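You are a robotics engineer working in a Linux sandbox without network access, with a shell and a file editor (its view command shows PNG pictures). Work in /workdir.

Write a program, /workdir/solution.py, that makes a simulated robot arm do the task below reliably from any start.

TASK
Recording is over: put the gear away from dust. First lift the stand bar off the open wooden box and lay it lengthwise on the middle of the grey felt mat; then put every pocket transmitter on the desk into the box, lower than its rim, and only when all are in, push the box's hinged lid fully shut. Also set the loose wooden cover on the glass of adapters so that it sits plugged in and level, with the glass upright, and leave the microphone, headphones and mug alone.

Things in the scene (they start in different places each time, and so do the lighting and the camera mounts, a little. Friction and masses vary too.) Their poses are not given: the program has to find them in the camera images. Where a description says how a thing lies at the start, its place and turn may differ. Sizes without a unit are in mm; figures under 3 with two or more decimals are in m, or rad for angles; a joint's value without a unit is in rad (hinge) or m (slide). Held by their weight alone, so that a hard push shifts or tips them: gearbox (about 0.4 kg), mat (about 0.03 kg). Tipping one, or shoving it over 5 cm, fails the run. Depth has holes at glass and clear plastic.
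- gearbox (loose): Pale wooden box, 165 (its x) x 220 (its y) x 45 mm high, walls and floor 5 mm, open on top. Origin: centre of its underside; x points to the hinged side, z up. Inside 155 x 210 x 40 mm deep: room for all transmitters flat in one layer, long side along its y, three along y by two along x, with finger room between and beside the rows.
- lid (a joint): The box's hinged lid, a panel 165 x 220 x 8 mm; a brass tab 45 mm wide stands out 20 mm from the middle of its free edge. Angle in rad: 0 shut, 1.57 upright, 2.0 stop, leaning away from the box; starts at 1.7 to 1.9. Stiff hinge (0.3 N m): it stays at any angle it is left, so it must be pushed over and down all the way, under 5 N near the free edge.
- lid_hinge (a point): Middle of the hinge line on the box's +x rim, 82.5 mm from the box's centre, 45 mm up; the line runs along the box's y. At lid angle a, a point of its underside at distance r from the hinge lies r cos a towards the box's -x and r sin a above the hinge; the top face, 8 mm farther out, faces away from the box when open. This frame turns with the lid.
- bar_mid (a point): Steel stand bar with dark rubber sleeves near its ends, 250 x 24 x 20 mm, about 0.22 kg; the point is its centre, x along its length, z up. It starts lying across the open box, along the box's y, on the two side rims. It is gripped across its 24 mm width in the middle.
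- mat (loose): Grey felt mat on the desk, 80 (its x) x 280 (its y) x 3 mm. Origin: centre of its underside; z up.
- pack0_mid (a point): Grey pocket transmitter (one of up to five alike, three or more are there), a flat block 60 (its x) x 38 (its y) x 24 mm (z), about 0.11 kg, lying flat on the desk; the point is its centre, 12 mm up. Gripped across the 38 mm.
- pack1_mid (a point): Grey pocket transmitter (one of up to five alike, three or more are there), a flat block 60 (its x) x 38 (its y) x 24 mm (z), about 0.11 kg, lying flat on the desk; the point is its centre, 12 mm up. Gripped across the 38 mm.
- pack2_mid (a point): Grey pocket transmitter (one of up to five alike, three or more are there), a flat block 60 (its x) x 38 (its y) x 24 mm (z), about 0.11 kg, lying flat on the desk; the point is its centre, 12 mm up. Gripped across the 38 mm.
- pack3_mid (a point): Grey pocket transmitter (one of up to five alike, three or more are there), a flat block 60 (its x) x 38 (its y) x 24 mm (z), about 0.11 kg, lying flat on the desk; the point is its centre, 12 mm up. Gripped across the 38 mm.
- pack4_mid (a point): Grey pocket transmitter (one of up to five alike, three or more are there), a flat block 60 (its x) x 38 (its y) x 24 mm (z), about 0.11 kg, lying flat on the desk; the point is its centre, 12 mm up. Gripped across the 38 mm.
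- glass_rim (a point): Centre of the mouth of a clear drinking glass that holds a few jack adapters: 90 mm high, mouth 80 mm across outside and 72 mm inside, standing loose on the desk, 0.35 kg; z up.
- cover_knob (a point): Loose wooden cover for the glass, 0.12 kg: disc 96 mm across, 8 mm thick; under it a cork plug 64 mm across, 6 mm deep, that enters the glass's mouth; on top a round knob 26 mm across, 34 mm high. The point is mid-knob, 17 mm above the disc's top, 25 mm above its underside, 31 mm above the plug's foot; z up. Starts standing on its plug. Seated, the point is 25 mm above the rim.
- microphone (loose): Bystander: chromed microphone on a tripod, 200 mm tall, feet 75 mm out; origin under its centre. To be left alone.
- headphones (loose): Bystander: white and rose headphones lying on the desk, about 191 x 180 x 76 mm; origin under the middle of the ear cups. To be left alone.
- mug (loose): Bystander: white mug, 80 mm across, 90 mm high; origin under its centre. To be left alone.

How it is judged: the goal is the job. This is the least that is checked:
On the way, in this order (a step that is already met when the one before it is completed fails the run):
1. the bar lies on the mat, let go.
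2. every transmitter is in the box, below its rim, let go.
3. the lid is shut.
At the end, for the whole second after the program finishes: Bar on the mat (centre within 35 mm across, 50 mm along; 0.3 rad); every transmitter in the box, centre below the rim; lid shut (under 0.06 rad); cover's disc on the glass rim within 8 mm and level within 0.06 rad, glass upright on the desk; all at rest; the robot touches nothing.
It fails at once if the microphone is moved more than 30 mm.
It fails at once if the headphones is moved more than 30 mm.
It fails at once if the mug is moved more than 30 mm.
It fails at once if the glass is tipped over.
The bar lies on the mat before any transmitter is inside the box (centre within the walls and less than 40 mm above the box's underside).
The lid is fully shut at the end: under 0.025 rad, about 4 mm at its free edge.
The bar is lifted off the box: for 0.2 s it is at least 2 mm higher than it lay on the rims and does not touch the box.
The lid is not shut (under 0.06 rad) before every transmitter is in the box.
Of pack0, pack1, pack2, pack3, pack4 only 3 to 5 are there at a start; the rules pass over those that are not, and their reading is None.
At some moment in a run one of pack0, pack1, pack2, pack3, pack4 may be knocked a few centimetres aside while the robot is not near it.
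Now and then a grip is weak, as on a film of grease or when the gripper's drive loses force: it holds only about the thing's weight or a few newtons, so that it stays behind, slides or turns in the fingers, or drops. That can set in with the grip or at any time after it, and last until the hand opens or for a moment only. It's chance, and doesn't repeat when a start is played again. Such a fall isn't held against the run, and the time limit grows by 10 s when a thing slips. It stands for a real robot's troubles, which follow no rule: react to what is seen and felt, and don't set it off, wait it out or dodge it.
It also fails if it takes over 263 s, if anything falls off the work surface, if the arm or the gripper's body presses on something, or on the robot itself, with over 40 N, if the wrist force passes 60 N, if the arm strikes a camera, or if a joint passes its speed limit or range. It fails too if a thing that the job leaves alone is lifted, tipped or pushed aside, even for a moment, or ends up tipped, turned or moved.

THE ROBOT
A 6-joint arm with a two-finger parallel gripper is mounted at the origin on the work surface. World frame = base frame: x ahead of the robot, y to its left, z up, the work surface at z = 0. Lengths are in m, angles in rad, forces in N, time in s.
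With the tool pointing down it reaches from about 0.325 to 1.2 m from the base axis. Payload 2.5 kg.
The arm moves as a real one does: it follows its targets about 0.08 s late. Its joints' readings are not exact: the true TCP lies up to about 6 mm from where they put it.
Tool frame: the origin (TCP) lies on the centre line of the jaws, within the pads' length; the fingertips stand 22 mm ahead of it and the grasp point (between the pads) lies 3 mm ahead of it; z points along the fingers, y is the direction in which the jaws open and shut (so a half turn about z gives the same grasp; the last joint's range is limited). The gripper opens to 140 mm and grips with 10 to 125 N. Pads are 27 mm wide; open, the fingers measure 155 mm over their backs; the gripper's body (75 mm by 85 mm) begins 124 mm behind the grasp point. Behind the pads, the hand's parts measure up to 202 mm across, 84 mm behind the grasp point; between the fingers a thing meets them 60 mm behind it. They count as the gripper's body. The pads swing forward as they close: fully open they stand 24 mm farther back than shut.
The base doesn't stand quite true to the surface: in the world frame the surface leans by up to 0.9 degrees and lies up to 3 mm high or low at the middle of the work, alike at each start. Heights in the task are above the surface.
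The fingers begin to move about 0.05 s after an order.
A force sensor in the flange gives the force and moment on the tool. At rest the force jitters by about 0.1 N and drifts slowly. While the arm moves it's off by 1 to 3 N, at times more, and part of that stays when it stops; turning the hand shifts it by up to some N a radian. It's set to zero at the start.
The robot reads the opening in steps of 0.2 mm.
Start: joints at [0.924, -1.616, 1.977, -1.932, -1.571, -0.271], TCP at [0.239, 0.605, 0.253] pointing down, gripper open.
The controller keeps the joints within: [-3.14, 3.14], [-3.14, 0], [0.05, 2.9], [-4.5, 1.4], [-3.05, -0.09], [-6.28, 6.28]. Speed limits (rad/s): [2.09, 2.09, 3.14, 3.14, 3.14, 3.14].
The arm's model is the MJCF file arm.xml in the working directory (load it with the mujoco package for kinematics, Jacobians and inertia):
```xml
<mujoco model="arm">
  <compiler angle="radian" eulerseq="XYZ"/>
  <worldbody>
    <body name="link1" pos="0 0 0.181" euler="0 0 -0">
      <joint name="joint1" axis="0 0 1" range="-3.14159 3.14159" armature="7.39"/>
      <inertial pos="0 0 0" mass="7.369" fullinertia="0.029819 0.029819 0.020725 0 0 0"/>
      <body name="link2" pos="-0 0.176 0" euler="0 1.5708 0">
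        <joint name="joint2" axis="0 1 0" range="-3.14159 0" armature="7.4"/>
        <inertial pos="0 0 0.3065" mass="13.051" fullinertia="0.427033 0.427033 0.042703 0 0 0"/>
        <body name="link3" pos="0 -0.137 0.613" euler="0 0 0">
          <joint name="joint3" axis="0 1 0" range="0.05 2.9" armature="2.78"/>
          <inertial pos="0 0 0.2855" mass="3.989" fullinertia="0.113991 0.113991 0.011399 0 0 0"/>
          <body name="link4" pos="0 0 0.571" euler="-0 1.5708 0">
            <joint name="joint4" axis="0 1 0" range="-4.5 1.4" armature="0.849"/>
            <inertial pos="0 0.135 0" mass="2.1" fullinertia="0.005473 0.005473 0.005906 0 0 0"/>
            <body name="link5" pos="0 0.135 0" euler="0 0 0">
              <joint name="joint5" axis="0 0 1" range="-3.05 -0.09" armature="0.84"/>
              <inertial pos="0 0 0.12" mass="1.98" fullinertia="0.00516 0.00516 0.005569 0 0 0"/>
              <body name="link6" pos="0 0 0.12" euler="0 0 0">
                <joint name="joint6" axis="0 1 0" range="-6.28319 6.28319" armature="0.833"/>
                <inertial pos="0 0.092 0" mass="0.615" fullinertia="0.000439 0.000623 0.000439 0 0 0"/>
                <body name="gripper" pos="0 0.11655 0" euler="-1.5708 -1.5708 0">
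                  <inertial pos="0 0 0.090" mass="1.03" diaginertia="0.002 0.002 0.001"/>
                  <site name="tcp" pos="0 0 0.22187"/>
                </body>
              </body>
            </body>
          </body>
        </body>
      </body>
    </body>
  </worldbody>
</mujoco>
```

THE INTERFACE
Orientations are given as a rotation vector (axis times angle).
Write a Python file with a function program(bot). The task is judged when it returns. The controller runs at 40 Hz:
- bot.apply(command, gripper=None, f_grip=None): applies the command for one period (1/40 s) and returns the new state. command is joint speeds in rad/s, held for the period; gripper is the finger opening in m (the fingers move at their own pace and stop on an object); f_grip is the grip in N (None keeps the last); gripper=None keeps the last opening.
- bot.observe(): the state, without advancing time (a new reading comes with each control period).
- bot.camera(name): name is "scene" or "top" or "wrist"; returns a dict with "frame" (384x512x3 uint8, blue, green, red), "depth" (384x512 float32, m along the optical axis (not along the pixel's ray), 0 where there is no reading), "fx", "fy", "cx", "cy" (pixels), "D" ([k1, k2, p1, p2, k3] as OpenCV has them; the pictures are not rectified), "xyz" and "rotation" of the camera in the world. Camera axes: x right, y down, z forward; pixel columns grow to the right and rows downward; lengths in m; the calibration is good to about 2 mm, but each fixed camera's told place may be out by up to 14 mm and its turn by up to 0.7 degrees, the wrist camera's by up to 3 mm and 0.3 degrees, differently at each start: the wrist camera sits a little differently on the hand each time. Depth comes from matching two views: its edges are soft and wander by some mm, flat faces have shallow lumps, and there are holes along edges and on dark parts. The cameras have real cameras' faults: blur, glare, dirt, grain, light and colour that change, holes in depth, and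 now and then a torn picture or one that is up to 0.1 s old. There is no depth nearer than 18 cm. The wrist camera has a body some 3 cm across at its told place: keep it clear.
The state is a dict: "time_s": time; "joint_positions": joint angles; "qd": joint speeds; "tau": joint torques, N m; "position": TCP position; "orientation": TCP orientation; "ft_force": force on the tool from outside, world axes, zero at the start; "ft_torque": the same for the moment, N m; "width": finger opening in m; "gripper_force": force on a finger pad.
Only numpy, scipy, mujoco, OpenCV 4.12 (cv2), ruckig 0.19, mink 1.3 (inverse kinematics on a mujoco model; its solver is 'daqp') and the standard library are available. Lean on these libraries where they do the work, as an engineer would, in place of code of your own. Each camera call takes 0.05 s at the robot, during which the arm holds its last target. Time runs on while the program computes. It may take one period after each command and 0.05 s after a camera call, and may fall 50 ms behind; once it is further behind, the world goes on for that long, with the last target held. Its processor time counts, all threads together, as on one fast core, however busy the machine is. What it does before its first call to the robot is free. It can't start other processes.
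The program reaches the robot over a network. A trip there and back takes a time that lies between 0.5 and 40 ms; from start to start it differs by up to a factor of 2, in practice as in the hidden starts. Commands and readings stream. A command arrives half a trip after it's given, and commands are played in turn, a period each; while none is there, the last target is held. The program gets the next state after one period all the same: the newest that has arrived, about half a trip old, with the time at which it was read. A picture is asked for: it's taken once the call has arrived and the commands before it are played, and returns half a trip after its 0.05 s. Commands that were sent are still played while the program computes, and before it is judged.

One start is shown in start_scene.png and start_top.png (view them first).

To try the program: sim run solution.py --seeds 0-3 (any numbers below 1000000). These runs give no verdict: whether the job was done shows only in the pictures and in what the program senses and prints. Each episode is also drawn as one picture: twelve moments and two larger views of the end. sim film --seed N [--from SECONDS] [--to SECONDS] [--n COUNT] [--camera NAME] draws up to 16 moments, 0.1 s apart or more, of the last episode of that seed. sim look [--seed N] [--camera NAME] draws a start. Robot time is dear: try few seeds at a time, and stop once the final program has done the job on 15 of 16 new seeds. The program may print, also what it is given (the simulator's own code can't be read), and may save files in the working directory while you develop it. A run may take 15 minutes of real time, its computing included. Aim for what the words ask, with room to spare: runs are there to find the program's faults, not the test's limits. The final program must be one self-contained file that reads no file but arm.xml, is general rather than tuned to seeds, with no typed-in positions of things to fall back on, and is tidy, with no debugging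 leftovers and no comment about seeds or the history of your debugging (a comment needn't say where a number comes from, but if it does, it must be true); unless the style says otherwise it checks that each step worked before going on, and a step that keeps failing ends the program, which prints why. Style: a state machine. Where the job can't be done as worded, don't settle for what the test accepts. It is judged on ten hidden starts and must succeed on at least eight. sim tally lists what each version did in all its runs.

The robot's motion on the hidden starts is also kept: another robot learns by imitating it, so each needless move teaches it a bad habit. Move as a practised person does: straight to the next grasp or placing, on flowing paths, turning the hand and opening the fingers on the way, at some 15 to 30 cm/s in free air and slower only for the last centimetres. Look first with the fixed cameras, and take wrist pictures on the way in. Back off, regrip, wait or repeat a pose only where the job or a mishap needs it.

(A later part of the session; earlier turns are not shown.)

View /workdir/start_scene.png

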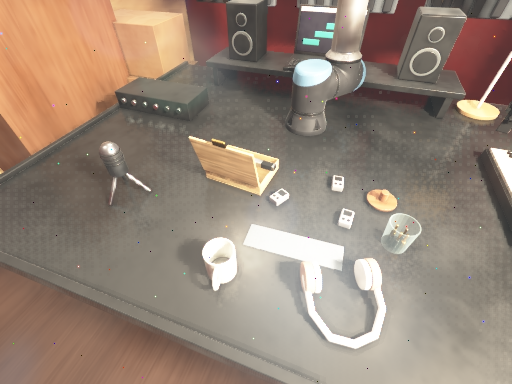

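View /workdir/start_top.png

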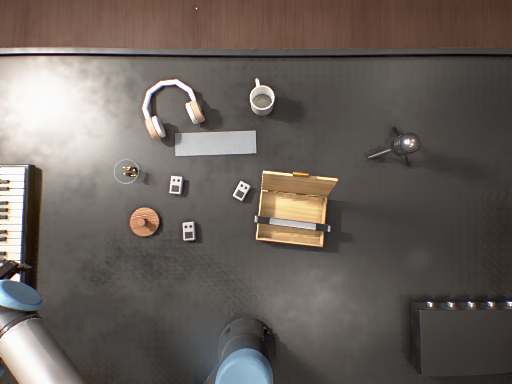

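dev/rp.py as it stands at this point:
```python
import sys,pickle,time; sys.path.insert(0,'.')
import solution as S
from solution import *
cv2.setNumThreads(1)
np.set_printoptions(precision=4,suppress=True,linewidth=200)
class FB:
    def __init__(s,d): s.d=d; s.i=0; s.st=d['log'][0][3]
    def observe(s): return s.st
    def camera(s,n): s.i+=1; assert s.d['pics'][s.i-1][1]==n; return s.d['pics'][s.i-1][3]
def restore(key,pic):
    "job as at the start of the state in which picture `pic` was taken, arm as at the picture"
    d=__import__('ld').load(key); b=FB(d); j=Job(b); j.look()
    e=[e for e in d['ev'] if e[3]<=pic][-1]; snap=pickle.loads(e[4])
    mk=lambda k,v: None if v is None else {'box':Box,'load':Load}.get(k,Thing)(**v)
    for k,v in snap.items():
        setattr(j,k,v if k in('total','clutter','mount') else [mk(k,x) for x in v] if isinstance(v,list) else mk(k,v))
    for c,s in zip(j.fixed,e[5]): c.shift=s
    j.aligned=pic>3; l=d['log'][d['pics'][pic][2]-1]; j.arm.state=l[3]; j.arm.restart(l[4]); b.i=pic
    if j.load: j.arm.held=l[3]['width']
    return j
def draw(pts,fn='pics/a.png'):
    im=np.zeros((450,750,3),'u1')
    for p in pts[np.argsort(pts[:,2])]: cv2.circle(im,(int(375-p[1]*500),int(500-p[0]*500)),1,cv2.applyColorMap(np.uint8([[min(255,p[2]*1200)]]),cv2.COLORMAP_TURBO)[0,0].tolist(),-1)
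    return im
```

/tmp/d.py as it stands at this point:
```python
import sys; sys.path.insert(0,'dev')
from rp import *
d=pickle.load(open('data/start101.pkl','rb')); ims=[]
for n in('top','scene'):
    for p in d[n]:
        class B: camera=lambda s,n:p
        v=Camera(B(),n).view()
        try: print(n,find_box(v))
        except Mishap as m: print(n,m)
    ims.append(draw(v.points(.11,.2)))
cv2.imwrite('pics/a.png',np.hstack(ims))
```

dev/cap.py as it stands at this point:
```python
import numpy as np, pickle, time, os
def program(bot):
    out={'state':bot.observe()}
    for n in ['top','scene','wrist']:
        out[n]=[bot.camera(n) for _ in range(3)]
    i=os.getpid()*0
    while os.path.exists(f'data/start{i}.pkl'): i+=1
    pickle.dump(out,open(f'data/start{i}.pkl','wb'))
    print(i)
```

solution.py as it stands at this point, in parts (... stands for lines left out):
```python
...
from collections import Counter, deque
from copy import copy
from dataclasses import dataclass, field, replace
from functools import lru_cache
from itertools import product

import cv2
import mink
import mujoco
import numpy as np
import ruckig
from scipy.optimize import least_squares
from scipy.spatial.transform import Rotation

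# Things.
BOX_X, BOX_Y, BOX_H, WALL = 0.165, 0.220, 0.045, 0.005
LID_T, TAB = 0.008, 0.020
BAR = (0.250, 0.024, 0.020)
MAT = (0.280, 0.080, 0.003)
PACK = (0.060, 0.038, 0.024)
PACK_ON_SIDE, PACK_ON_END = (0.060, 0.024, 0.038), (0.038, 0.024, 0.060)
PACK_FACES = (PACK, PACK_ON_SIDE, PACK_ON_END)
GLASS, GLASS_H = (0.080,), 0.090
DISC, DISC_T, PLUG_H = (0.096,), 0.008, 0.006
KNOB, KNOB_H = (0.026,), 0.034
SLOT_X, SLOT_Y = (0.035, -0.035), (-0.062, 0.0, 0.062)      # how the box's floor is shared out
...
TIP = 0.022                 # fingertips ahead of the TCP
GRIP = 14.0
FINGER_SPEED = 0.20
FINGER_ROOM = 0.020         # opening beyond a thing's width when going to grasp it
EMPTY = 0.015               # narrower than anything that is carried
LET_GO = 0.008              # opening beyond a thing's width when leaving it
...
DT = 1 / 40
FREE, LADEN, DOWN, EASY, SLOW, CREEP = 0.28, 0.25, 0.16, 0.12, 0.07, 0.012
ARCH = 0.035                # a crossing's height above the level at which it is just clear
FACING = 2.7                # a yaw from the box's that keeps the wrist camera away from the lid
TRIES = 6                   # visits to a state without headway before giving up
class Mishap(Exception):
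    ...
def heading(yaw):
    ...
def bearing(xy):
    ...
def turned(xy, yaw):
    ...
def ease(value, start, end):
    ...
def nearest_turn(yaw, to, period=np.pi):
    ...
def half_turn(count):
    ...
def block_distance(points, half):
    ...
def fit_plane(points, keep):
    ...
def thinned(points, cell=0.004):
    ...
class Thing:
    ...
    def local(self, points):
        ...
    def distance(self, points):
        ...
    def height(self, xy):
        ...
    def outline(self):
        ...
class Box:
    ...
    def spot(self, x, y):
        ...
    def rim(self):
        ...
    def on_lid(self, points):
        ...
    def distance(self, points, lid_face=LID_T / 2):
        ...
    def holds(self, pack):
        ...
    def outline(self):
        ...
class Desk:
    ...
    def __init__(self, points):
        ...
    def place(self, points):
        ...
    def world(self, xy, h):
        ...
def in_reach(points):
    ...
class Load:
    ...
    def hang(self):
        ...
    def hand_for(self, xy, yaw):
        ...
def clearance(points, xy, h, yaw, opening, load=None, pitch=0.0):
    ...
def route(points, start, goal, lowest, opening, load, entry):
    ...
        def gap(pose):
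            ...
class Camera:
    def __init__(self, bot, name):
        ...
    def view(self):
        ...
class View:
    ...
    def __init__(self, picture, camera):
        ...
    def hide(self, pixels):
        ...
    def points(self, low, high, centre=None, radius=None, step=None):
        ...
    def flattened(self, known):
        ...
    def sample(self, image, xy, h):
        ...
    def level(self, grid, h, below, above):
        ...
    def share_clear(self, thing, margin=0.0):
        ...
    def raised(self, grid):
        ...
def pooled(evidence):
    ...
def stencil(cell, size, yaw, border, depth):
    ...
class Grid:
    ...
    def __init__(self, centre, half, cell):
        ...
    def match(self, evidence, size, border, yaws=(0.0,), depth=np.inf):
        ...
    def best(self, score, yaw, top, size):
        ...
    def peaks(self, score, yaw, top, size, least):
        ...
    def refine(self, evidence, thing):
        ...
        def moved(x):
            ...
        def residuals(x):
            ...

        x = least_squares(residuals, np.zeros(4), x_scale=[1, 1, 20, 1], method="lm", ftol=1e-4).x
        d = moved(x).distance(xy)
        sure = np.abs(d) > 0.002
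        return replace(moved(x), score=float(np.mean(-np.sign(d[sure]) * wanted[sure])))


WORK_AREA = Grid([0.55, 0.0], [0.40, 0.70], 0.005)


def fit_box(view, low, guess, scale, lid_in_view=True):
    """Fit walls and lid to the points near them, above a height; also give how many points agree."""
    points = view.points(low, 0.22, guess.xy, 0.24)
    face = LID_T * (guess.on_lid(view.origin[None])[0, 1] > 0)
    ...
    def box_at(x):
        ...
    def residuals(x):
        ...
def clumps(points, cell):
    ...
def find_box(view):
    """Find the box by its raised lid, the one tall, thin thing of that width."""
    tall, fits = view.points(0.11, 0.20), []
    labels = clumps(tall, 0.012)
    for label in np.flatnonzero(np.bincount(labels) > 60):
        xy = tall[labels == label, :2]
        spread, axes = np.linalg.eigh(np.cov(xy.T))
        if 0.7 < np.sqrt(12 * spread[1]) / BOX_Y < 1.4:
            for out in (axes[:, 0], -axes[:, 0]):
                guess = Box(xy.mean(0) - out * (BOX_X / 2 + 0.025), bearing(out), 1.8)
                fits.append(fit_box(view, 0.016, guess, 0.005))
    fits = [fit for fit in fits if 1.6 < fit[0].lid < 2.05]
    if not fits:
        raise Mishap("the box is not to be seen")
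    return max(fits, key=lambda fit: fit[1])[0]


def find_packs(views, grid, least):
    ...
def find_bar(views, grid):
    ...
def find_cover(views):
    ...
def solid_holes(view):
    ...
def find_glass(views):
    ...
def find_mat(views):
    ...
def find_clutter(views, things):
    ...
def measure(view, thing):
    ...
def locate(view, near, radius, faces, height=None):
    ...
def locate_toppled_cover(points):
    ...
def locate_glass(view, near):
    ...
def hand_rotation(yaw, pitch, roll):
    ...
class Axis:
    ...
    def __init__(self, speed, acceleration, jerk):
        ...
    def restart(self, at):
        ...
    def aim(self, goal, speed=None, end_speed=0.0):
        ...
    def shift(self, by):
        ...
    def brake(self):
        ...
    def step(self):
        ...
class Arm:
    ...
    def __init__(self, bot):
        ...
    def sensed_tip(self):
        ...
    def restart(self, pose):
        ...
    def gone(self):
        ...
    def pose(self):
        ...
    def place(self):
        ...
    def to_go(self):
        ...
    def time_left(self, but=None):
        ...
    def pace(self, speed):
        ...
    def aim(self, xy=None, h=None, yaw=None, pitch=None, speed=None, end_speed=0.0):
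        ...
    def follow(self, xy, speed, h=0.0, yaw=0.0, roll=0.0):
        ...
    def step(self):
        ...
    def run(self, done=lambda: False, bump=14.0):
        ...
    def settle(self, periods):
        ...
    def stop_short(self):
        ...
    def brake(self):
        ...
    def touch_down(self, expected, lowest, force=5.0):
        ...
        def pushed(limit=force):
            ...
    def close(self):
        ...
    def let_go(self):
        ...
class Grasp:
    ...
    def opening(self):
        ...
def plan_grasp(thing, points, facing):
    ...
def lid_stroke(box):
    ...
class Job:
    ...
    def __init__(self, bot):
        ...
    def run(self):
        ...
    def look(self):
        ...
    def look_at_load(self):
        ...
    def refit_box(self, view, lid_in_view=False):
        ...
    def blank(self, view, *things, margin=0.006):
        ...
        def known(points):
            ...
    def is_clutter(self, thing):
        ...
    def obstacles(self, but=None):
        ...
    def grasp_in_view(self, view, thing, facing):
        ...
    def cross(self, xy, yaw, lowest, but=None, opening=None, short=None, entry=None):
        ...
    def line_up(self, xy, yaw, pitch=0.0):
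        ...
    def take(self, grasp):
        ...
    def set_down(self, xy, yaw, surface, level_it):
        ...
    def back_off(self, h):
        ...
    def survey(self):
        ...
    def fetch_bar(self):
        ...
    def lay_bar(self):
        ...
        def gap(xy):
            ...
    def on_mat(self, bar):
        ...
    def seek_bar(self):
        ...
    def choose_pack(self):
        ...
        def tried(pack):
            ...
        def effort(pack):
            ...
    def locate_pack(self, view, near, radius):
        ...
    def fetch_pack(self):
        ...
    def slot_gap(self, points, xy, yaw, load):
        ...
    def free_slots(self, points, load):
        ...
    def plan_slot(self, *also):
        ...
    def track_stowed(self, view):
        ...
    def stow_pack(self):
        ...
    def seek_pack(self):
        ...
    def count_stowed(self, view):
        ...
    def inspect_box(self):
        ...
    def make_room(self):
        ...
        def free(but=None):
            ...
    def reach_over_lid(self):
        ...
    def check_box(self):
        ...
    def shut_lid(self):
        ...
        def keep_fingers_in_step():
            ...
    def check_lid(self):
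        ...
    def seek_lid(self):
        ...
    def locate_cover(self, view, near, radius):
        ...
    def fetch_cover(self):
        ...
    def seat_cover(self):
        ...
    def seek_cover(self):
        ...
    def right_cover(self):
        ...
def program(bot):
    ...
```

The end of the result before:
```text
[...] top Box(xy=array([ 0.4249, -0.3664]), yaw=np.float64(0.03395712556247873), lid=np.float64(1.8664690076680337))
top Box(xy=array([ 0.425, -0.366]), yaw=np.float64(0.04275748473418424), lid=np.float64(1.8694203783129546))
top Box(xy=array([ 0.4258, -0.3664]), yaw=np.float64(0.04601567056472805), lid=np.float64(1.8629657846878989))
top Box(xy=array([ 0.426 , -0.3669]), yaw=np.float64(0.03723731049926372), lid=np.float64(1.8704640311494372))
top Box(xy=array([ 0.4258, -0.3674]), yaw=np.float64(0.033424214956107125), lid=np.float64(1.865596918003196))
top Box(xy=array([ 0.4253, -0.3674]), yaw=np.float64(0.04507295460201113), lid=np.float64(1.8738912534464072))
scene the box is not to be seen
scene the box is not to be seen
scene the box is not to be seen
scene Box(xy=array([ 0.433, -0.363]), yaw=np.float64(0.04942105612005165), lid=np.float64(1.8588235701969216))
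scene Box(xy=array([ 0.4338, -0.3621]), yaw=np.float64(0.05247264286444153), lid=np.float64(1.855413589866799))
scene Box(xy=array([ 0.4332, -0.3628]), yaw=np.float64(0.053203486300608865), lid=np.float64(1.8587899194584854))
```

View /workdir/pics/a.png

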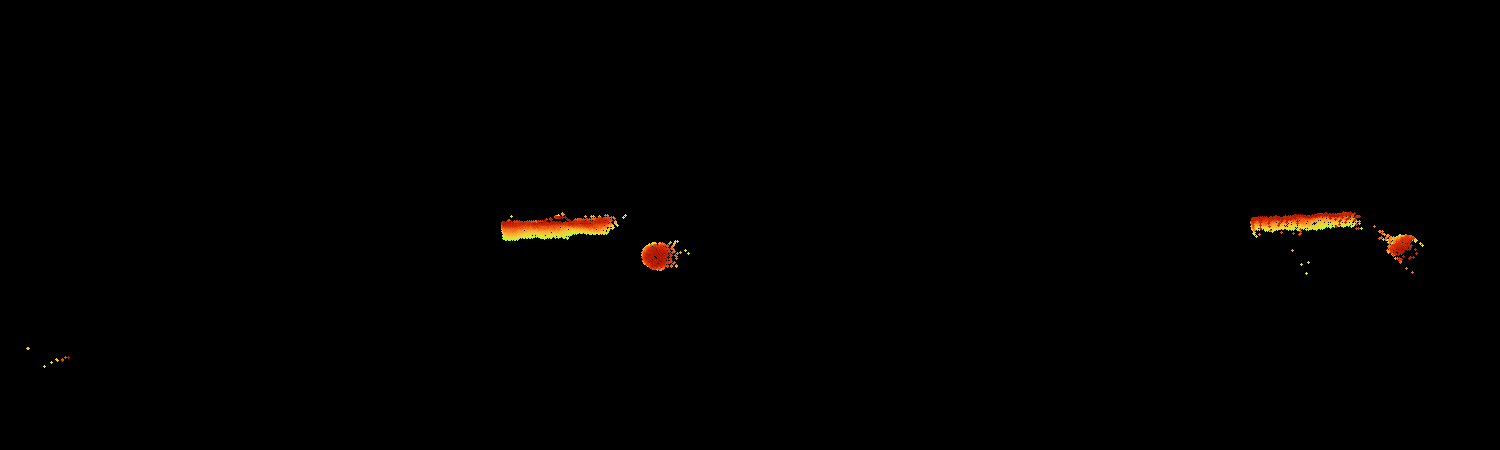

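```bash
cd /workdir && cp solution.py /tmp/old_solution.py && cat > /tmp/e.py <<'EOF'
exec(open('dev/ed.py').read())
between('    tall, fits = view.points(0.11, 0.20), []','    fits = [fit for fit in fits if 1.6','''    grid, strip = Grid(WORK_AREA.xy.mean((0, 1)), [0.40, 0.70], 0.010), (BOX_Y, 0.030)
    tall = np.float32(KDTree(view.points(0.11, 0.20)[:, :2]).query(grid.xy, distance_upper_bound=grid.cell)[0] < np.inf)
    lid = grid.best(*grid.match(2 * tall - 1, strip, 0.030, half_turn(24)), 0.20, strip)
    fits = [fit_box(view, 0.016, Box(lid.xy - heading(yaw) * (BOX_X / 2 + 0.025), yaw, 1.8), 0.005)
            for yaw in nearest_turn(lid.yaw + np.array([1, -1]) * np.pi / 2, 0, 2 * np.pi)]
''')
rep('''    fits = [fit for fit in fits if 1.6 < fit[0].lid < 2.05]
    if not fits:''','''    fits = [fit for fit in fits if 1.6 < fit[0].lid < 2.05]
    if lid.score < 0.4 or not fits:''')
rep('from scipy.spatial.transform','from scipy.spatial import KDTree\nfrom scipy.spatial.transform')
rep('''    grid, strip = Grid(WORK_AREA.xy.mean((0, 1)), [0.40, 0.70], 0.010), (BOX_Y, 0.030)
    tall = np.float32(KDTree(view.points(0.11, 0.20)[:, :2]).query(grid.xy, distance_upper_bound=grid.cell)[0] < np.inf)
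    lid = grid.best(*grid.match(2 * tall - 1, strip, 0.030, half_turn(24)), 0.20, strip)
''','''    grid, strip = Grid(*WORK_SPAN, 0.010), (BOX_Y, 0.030)
    to_tall = KDTree(view.points(0.11, 0.20)[:, :2]).query(grid.xy, distance_upper_bound=grid.cell)[0]
    lid = grid.best(*grid.match(np.float32(2 * (to_tall < grid.cell) - 1), strip, 0.030, half_turn(24)), 0.20, strip)
''')
rep('WORK_AREA = Grid([0.55, 0.0], [0.40, 0.70], 0.005)','WORK_SPAN = [0.55, 0.0], [0.40, 0.70]      # middle and half sizes of the part of the desk that is searched\nWORK_AREA = Grid(*WORK_SPAN, 0.005)')
save()
EOF
python /tmp/e.py; cat > /tmp/d.py <<'EOF'
import sys; sys.path.insert(0,'dev'); sys.path.insert(0,'/tmp')
from rp import *
import old_solution as O, ld, glob
sc=[]
ob=Grid.best
def best(s,*a):
    r=ob(s,*a); sc.append(r.score); return r
Grid.best=best
pics=[]
for i in list(range(12))+[101]:
    d=pickle.load(open(f'data/start{i}.pkl','rb'))
    pics+=[(i,n,p) for n in('top','scene') for p in d[n]]
for f in glob.glob('data/run*.pkl'):
    try: d=ld.load(f[8:-4])
    except Exception as e: continue
    pics+=[(f,p[1],p[3]) for p in d['pics'][1:3]]
for i,n,p in pics:
    class B: camera=lambda s,n:p
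    v=Camera(B(),n).view(); t=time.process_time()
    try: b=find_box(v)
    except Mishap as m: print(i,n,m,sc[-1]); continue
    t=time.process_time()-t
    try: o=O.find_box(v)
    except O.Mishap: o=b
    print(i,n,'s%.2f t%.3f d%.1f %.3f'%(sc[-1],t,1e3*np.linalg.norm(b.xy-o.xy),b.yaw-o.yaw))
EOF
python /tmp/d.py | column -c 200
```

```text
bash: column: command not found
```

```bash
cd /workdir && python /tmp/d.py | sed 's/data.run//; s/.pkl//' | paste - - - -
```

```text
0 top s0.73 t0.223 d1.7 -0.001	0 top s0.75 t0.198 d0.4 -0.000	0 top s0.75 t0.198 d0.4 -0.004	0 scene s0.80 t0.184 d0.3 0.000
0 scene s0.82 t0.145 d0.3 -0.002	0 scene s0.79 t0.151 d0.8 -0.000	1 top s0.82 t0.135 d1.4 -0.001	1 top s0.82 t0.147 d0.4 0.002
1 top s0.76 t0.183 d0.8 0.003	1 scene s0.84 t0.152 d0.3 -0.001	1 scene s0.77 t0.149 d0.3 0.001	1 scene s0.84 t0.151 d0.4 -0.001
2 top s0.58 t0.170 d0.1 -0.006	2 top s0.65 t0.145 d0.2 -0.004	2 top s0.65 t0.131 d1.6 0.003	2 scene s0.83 t0.167 d0.2 -0.001
2 scene s0.77 t0.147 d0.8 0.001	2 scene s0.80 t0.148 d0.8 -0.005	3 top s0.71 t0.154 d0.4 -0.003	3 top s0.76 t0.136 d2.1 -0.001
3 top s0.73 t0.187 d1.5 -0.001	3 scene s0.83 t0.160 d0.1 0.001	3 scene s0.72 t0.147 d0.2 -0.000	3 scene s0.81 t0.149 d0.6 0.000
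4 top s0.87 t0.140 d0.8 -0.001	4 top s0.92 t0.148 d1.8 -0.000	4 top s0.90 t0.139 d0.2 -0.000	4 scene s0.89 t0.167 d0.5 -0.003
4 scene s0.88 t0.166 d1.5 0.001	4 scene s0.88 t0.155 d0.1 -0.002	5 top s0.76 t0.143 d0.3 -0.001	5 top s0.85 t0.133 d1.1 0.001
5 top s0.77 t0.177 d0.5 0.003	5 scene s0.83 t0.136 d0.8 -0.000	5 scene s0.83 t0.141 d0.4 -0.001	5 scene s0.84 t0.137 d0.5 -0.001
6 top s0.73 t0.134 d2.4 -0.003	6 top s0.75 t0.134 d0.6 -0.001	6 top s0.72 t0.139 d1.1 0.002	6 scene s0.82 t0.146 d0.8 -0.000
6 scene s0.82 t0.140 d0.7 0.003	6 scene s0.82 t0.141 d0.3 -0.001	7 top s0.81 t0.214 d1.1 0.002	7 top s0.87 t0.138 d1.1 -0.000
7 top s0.85 t0.161 d0.7 0.002	7 scene s0.93 t0.224 d0.6 -0.001	7 scene s0.88 t0.219 d0.2 -0.000	7 scene s0.88 t0.221 d0.1 -0.002
8 top s0.92 t0.206 d0.6 0.000	8 top s0.90 t0.185 d1.6 0.003	8 top s0.89 t0.150 d2.4 0.004	8 scene s0.88 t0.146 d1.4 -0.004
8 scene s0.82 t0.243 d0.2 -0.002	8 scene s0.84 t0.145 d0.7 -0.002	9 top s0.81 t0.141 d0.4 0.001	9 top s0.69 t0.132 d1.4 -0.002
9 top s0.74 t0.137 d0.2 0.000	9 scene s0.82 t0.146 d2.4 0.001	9 scene s0.79 t0.146 d1.2 0.002	9 scene s0.83 t0.141 d2.4 0.001
10 top s0.62 t0.142 d0.9 0.004	10 top s0.65 t0.139 d1.7 -0.002	10 top s0.63 t0.132 d1.3 -0.001	10 scene s0.76 t0.145 d0.9 -0.002
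10 scene s0.84 t0.148 d0.1 0.001	10 scene s0.85 t0.144 d0.2 -0.003	11 top s0.88 t0.136 d1.3 0.002	11 top s0.91 t0.144 d0.5 -0.001
11 top s0.85 t0.144 d0.3 -0.001	11 scene s0.89 t0.143 d0.6 0.002	11 scene s0.91 t0.143 d0.1 0.000	11 scene s0.79 t0.147 d0.6 -0.001
101 top s0.74 t0.137 d0.3 0.003	101 top s0.74 t0.140 d2.1 0.000	101 top s0.76 t0.141 d0.7 0.003	101 top s0.77 t0.136 d1.4 0.004
101 top s0.77 t0.137 d0.4 0.001	101 top s0.72 t0.137 d7.9 0.005	101 scene s0.75 t0.140 d0.0 0.000	101 scene s0.74 t0.137 d0.0 0.000
101 scene s0.74 t0.144 d0.0 0.000	101 scene s0.77 t0.142 d0.1 -0.003	101 scene s0.82 t0.146 d0.7 0.001	101 scene s0.81 t0.141 d0.4 -0.001
85739 top s0.89 t0.145 d0.2 -0.001	85739 scene s0.87 t0.143 d0.3 -0.002	10780 top s0.87 t0.145 d0.8 0.001	10780 scene s0.81 t0.146 d0.4 -0.000
48412 top s0.72 t0.132 d0.4 -0.000	48412 scene s0.76 t0.138 d0.6 0.002	75772 top s0.83 t0.131 d0.6 0.002	75772 scene s0.90 t0.142 d0.2 0.001
76487 top s0.89 t0.138 d0.0 0.003	76487 scene s0.83 t0.139 d0.3 0.001	63554 top s0.89 t0.134 d1.3 0.006	63554 scene s0.92 t0.139 d0.3 0.002
85673 top s0.81 t0.140 d2.0 -0.002	85673 scene s0.84 t0.148 d1.2 -0.000	94131 top s0.73 t0.209 d0.4 -0.002	94131 scene s0.80 t0.137 d2.6 -0.001
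51161 top s0.71 t0.136 d1.1 -0.002	51161 scene s0.82 t0.146 d0.3 -0.002	02682 top s0.85 t0.136 d0.1 0.004	02682 scene s0.88 t0.135 d0.5 -0.001
16968 top s0.72 t0.136 d1.1 0.002	16968 scene s0.78 t0.139 d1.4 0.000	40413 top s0.81 t0.136 d0.2 0.001	40413 scene s0.82 t0.143 d0.1 0.001
74419 top s0.91 t0.139 d1.5 0.002	74419 scene s0.87 t0.139 d0.6 -0.000	89621 top s0.79 t0.132 d2.3 -0.000	89621 scene s0.90 t0.129 d0.6 -0.001
23587 top s0.62 t0.145 d1.9 -0.002	23587 scene s0.78 t0.132 d2.1 0.001
```

```bash
cd /workdir && sed -i 's/if lid.score < 0.4 or not fits/if lid.score < 0.3 or not fits/' solution.py && mkdir -p data/s && cat > dev/cap2.py <<'EOF'
import pickle,glob
def program(bot):
    d=dict(state=bot.observe())
    for n in ('wrist','top','scene'): d[n]=[bot.camera(n)]
    pickle.dump(d,open('data/s/%05d.pkl'%(int(abs(d['top'][0]['xyz'][0])*1e7)%100000),'wb'))
EOF
sim run dev/cap2.py --seeds 200-223 | grep -c "ran"
cat > /tmp/f.py <<'EOF'
import sys,glob; sys.path.insert(0,'dev')
from rp import *
class B:
    def __init__(s,d): s.d=d
    def camera(s,n): return s.d[n][0]
    def observe(s): return s.d['state']
ims=[]
for k,f in enumerate(sorted(glob.glob('data/s/*.pkl'))):
    d=pickle.load(open(f,'rb')); j=Job(B(d))
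    try: j.survey()
    except Mishap as m: print(k,f,m)
    v=j.fixed[0].view(); im=d['top'][0]['frame'].copy(); p=v.picture
    im=cv2.resize(im,None,fx=1.5,fy=1.5)
    for t in [j.box,j.bar,j.mat,j.glass,j.cover,*j.loose]:
        o=t.outline(); c=(v.desk.world(o[:,:2],o[:,2])-v.origin)@v.rotation
        px=cv2.projectPoints(c,np.zeros(3),np.zeros(3),np.array([[p['fx'],0,p['cx']],[0,p['fy'],p['cy']],[0,0,1]]),np.asarray(p['D']))[0].reshape(-1,2)
        for q in px: im[int(q[1]*1.5+.5),int(q[0]*1.5+.5)]=(0,0,255)
    im=im[130:450,130:660].copy(); cv2.putText(im,str(k),(5,20),0,.7,(0,255,255),2); ims.append(im)
    y=nearest_turn(j.bar.yaw,1.5); c,l=route(j.obstacles(j.bar),np.r_[j.bar.xy,y],np.r_[j.mat.xy,nearest_turn(j.mat.yaw,y)],.065,.024,Load(*BAR,.005),None)
    xy,h,roll,op=lid_stroke(j.box); lidgap=min(clearance(j.clutter,xy[i],h[i],j.box.yaw+np.pi/2,op[i]) for i in range(0,150,10))
    pts=j.obstacles(); slots=len(j.free_slots(pts,Load(*PACK,.005))) if 0 else len(j.free_slots(j.obstacles(j.bar),Load(*PACK,.005)))
    print(k,j.total,'bar %.2f mat %.2f gl %.2f cov %.2f pk %.2f'%(j.bar.score,j.mat.score,j.glass.score,j.cover.score,min(p.score for p in j.loose)),'lvl %.3f lidgap %.0f slots %d'%(l,lidgap*1e3,slots),[(round(g.opening*1e3),round(g.gap*1e3)) for g in [plan_grasp(p,j.obstacles(p),np.pi) for p in j.loose]])
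for n,o in(('a',0),('b',12)): cv2.imwrite(f'pics/{n}.png',np.vstack([np.hstack(ims[o+i:o+i+3]) for i in (0,3,6,9)]))
EOF
python /tmp/f.py
```

View /workdir/pics/a.png

View /workdir/pics/b.png

```text
24
0 5 bar 0.57 mat 0.56 gl 0.80 cov 0.88 pk 0.80 lvl 0.065 lidgap 100 slots 6 [(58, 19), (58, 9), (58, 15), (58, 55), (58, 18)]
1 3 bar 0.60 mat 0.65 gl 0.84 cov 0.89 pk 0.85 lvl 0.255 lidgap 100 slots 6 [(58, 31), (58, 58), (58, 48)]
2 5 bar 0.61 mat 0.57 gl 0.82 cov 0.86 pk 0.83 lvl 0.065 lidgap 100 slots 6 [(58, 100), (58, 63), (58, 60), (58, 26), (58, 14)]
3 4 bar 0.62 mat 0.53 gl 0.83 cov 0.86 pk 0.77 lvl 0.065 lidgap 94 slots 6 [(58, 47), (58, 46), (58, 36), (58, 27)]
4 4 bar 0.61 mat 0.58 gl 0.79 cov 0.82 pk 0.76 lvl 0.065 lidgap 100 slots 6 [(58, 47), (58, 59), (58, 51), (58, 34)]
5 5 bar 0.64 mat 0.55 gl 0.83 cov 0.86 pk 0.84 lvl 0.065 lidgap 100 slots 6 [(58, 21), (58, 53), (58, 64), (58, 71), (58, 31)]
6 4 bar 0.57 mat 0.54 gl 0.78 cov 0.68 pk 0.78 lvl 0.065 lidgap 100 slots 6 [(58, 100), (58, 27), (58, 32), (58, 100)]
7 4 bar 0.56 mat 0.55 gl 0.77 cov 0.87 pk 0.82 lvl 0.065 lidgap 100 slots 6 [(58, 29), (58, 84), (58, 29), (58, 78)]
8 5 bar 0.64 mat 0.62 gl 0.82 cov 0.89 pk 0.88 lvl 0.065 lidgap 100 slots 6 [(58, 23), (58, 33), (58, 50), (58, 46), (58, 39)]
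9 4 bar 0.66 mat 0.58 gl 0.79 cov 0.89 pk 0.82 lvl 0.065 lidgap 100 slots 6 [(58, 46), (58, 35), (58, 24), (58, 24)]
10 4 bar 0.64 mat 0.61 gl 0.78 cov 0.88 pk 0.82 lvl 0.065 lidgap 100 slots 6 [(58, 25), (58, 55), (58, 21), (58, 60)]
11 4 bar 0.69 mat 0.60 gl 0.82 cov 0.87 pk 0.83 lvl 0.065 lidgap 100 slots 6 [(58, 39), (58, 29), (80, 40), (58, 23)]
12 4 bar 0.62 mat 0.60 gl 0.84 cov 0.92 pk 0.87 lvl 0.065 lidgap 100 slots 6 [(58, 44), (58, 34), (58, 42), (58, 41)]
13 5 bar 0.62 mat 0.36 gl 0.81 cov 0.90 pk 0.87 lvl 0.065 lidgap 100 slots 6 [(80, 16), (58, 61), (58, 50), (51, 9), (58, 56)]
14 5 bar 0.59 mat 0.54 gl 0.74 cov 0.90 pk 0.77 lvl 0.065 lidgap 100 slots 6 [(58, 43), (58, 24), (58, 19), (58, 43), (58, 88)]
15 3 bar 0.69 mat 0.63 gl 0.82 cov 0.81 pk 0.83 lvl 0.065 lidgap 100 slots 6 [(58, 23), (80, 22), (58, 50)]
16 3 bar 0.68 mat 0.59 gl 0.84 cov 0.90 pk 0.86 lvl 0.115 lidgap 100 slots 6 [(58, 34), (58, 41), (58, 29)]
17 5 bar 0.66 mat 0.58 gl 0.80 cov 0.89 pk 0.84 lvl 0.065 lidgap 100 slots 6 [(58, 13), (58, 25), (58, 42), (58, 17), (58, 37)]
18 5 bar 0.63 mat 0.58 gl 0.85 cov 0.87 pk 0.83 lvl 0.065 lidgap 100 slots 6 [(58, 25), (58, 21), (58, 41), (58, 45), (58, 10)]
19 5 bar 0.57 mat 0.53 gl 0.82 cov 0.90 pk 0.85 lvl 0.065 lidgap 83 slots 6 [(51, 7), (58, 17), (58, 29), (58, 22), (58, 50)]
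20 5 bar 0.68 mat 0.59 gl 0.82 cov 0.84 pk 0.81 lvl 0.065 lidgap 100 slots 6 [(58, 35), (58, 16), (58, 27), (58, 12), (58, 44)]
21 4 bar 0.59 mat 0.58 gl 0.81 cov 0.87 pk 0.81 lvl 0.065 lidgap 100 slots 6 [(58, 48), (58, 54), (58, 71), (58, 57)]
22 5 bar 0.56 mat 0.59 gl 0.84 cov 0.84 pk 0.78 lvl 0.065 lidgap 100 slots 6 [(58, 22), (58, 22), (58, 55), (58, 32), (58, 37)]
23 3 bar 0.63 mat 0.61 gl 0.82 cov 0.83 pk 0.77 lvl 0.065 lidgap 95 slots 6 [(58, 100), (58, 35), (58, 32)]
```

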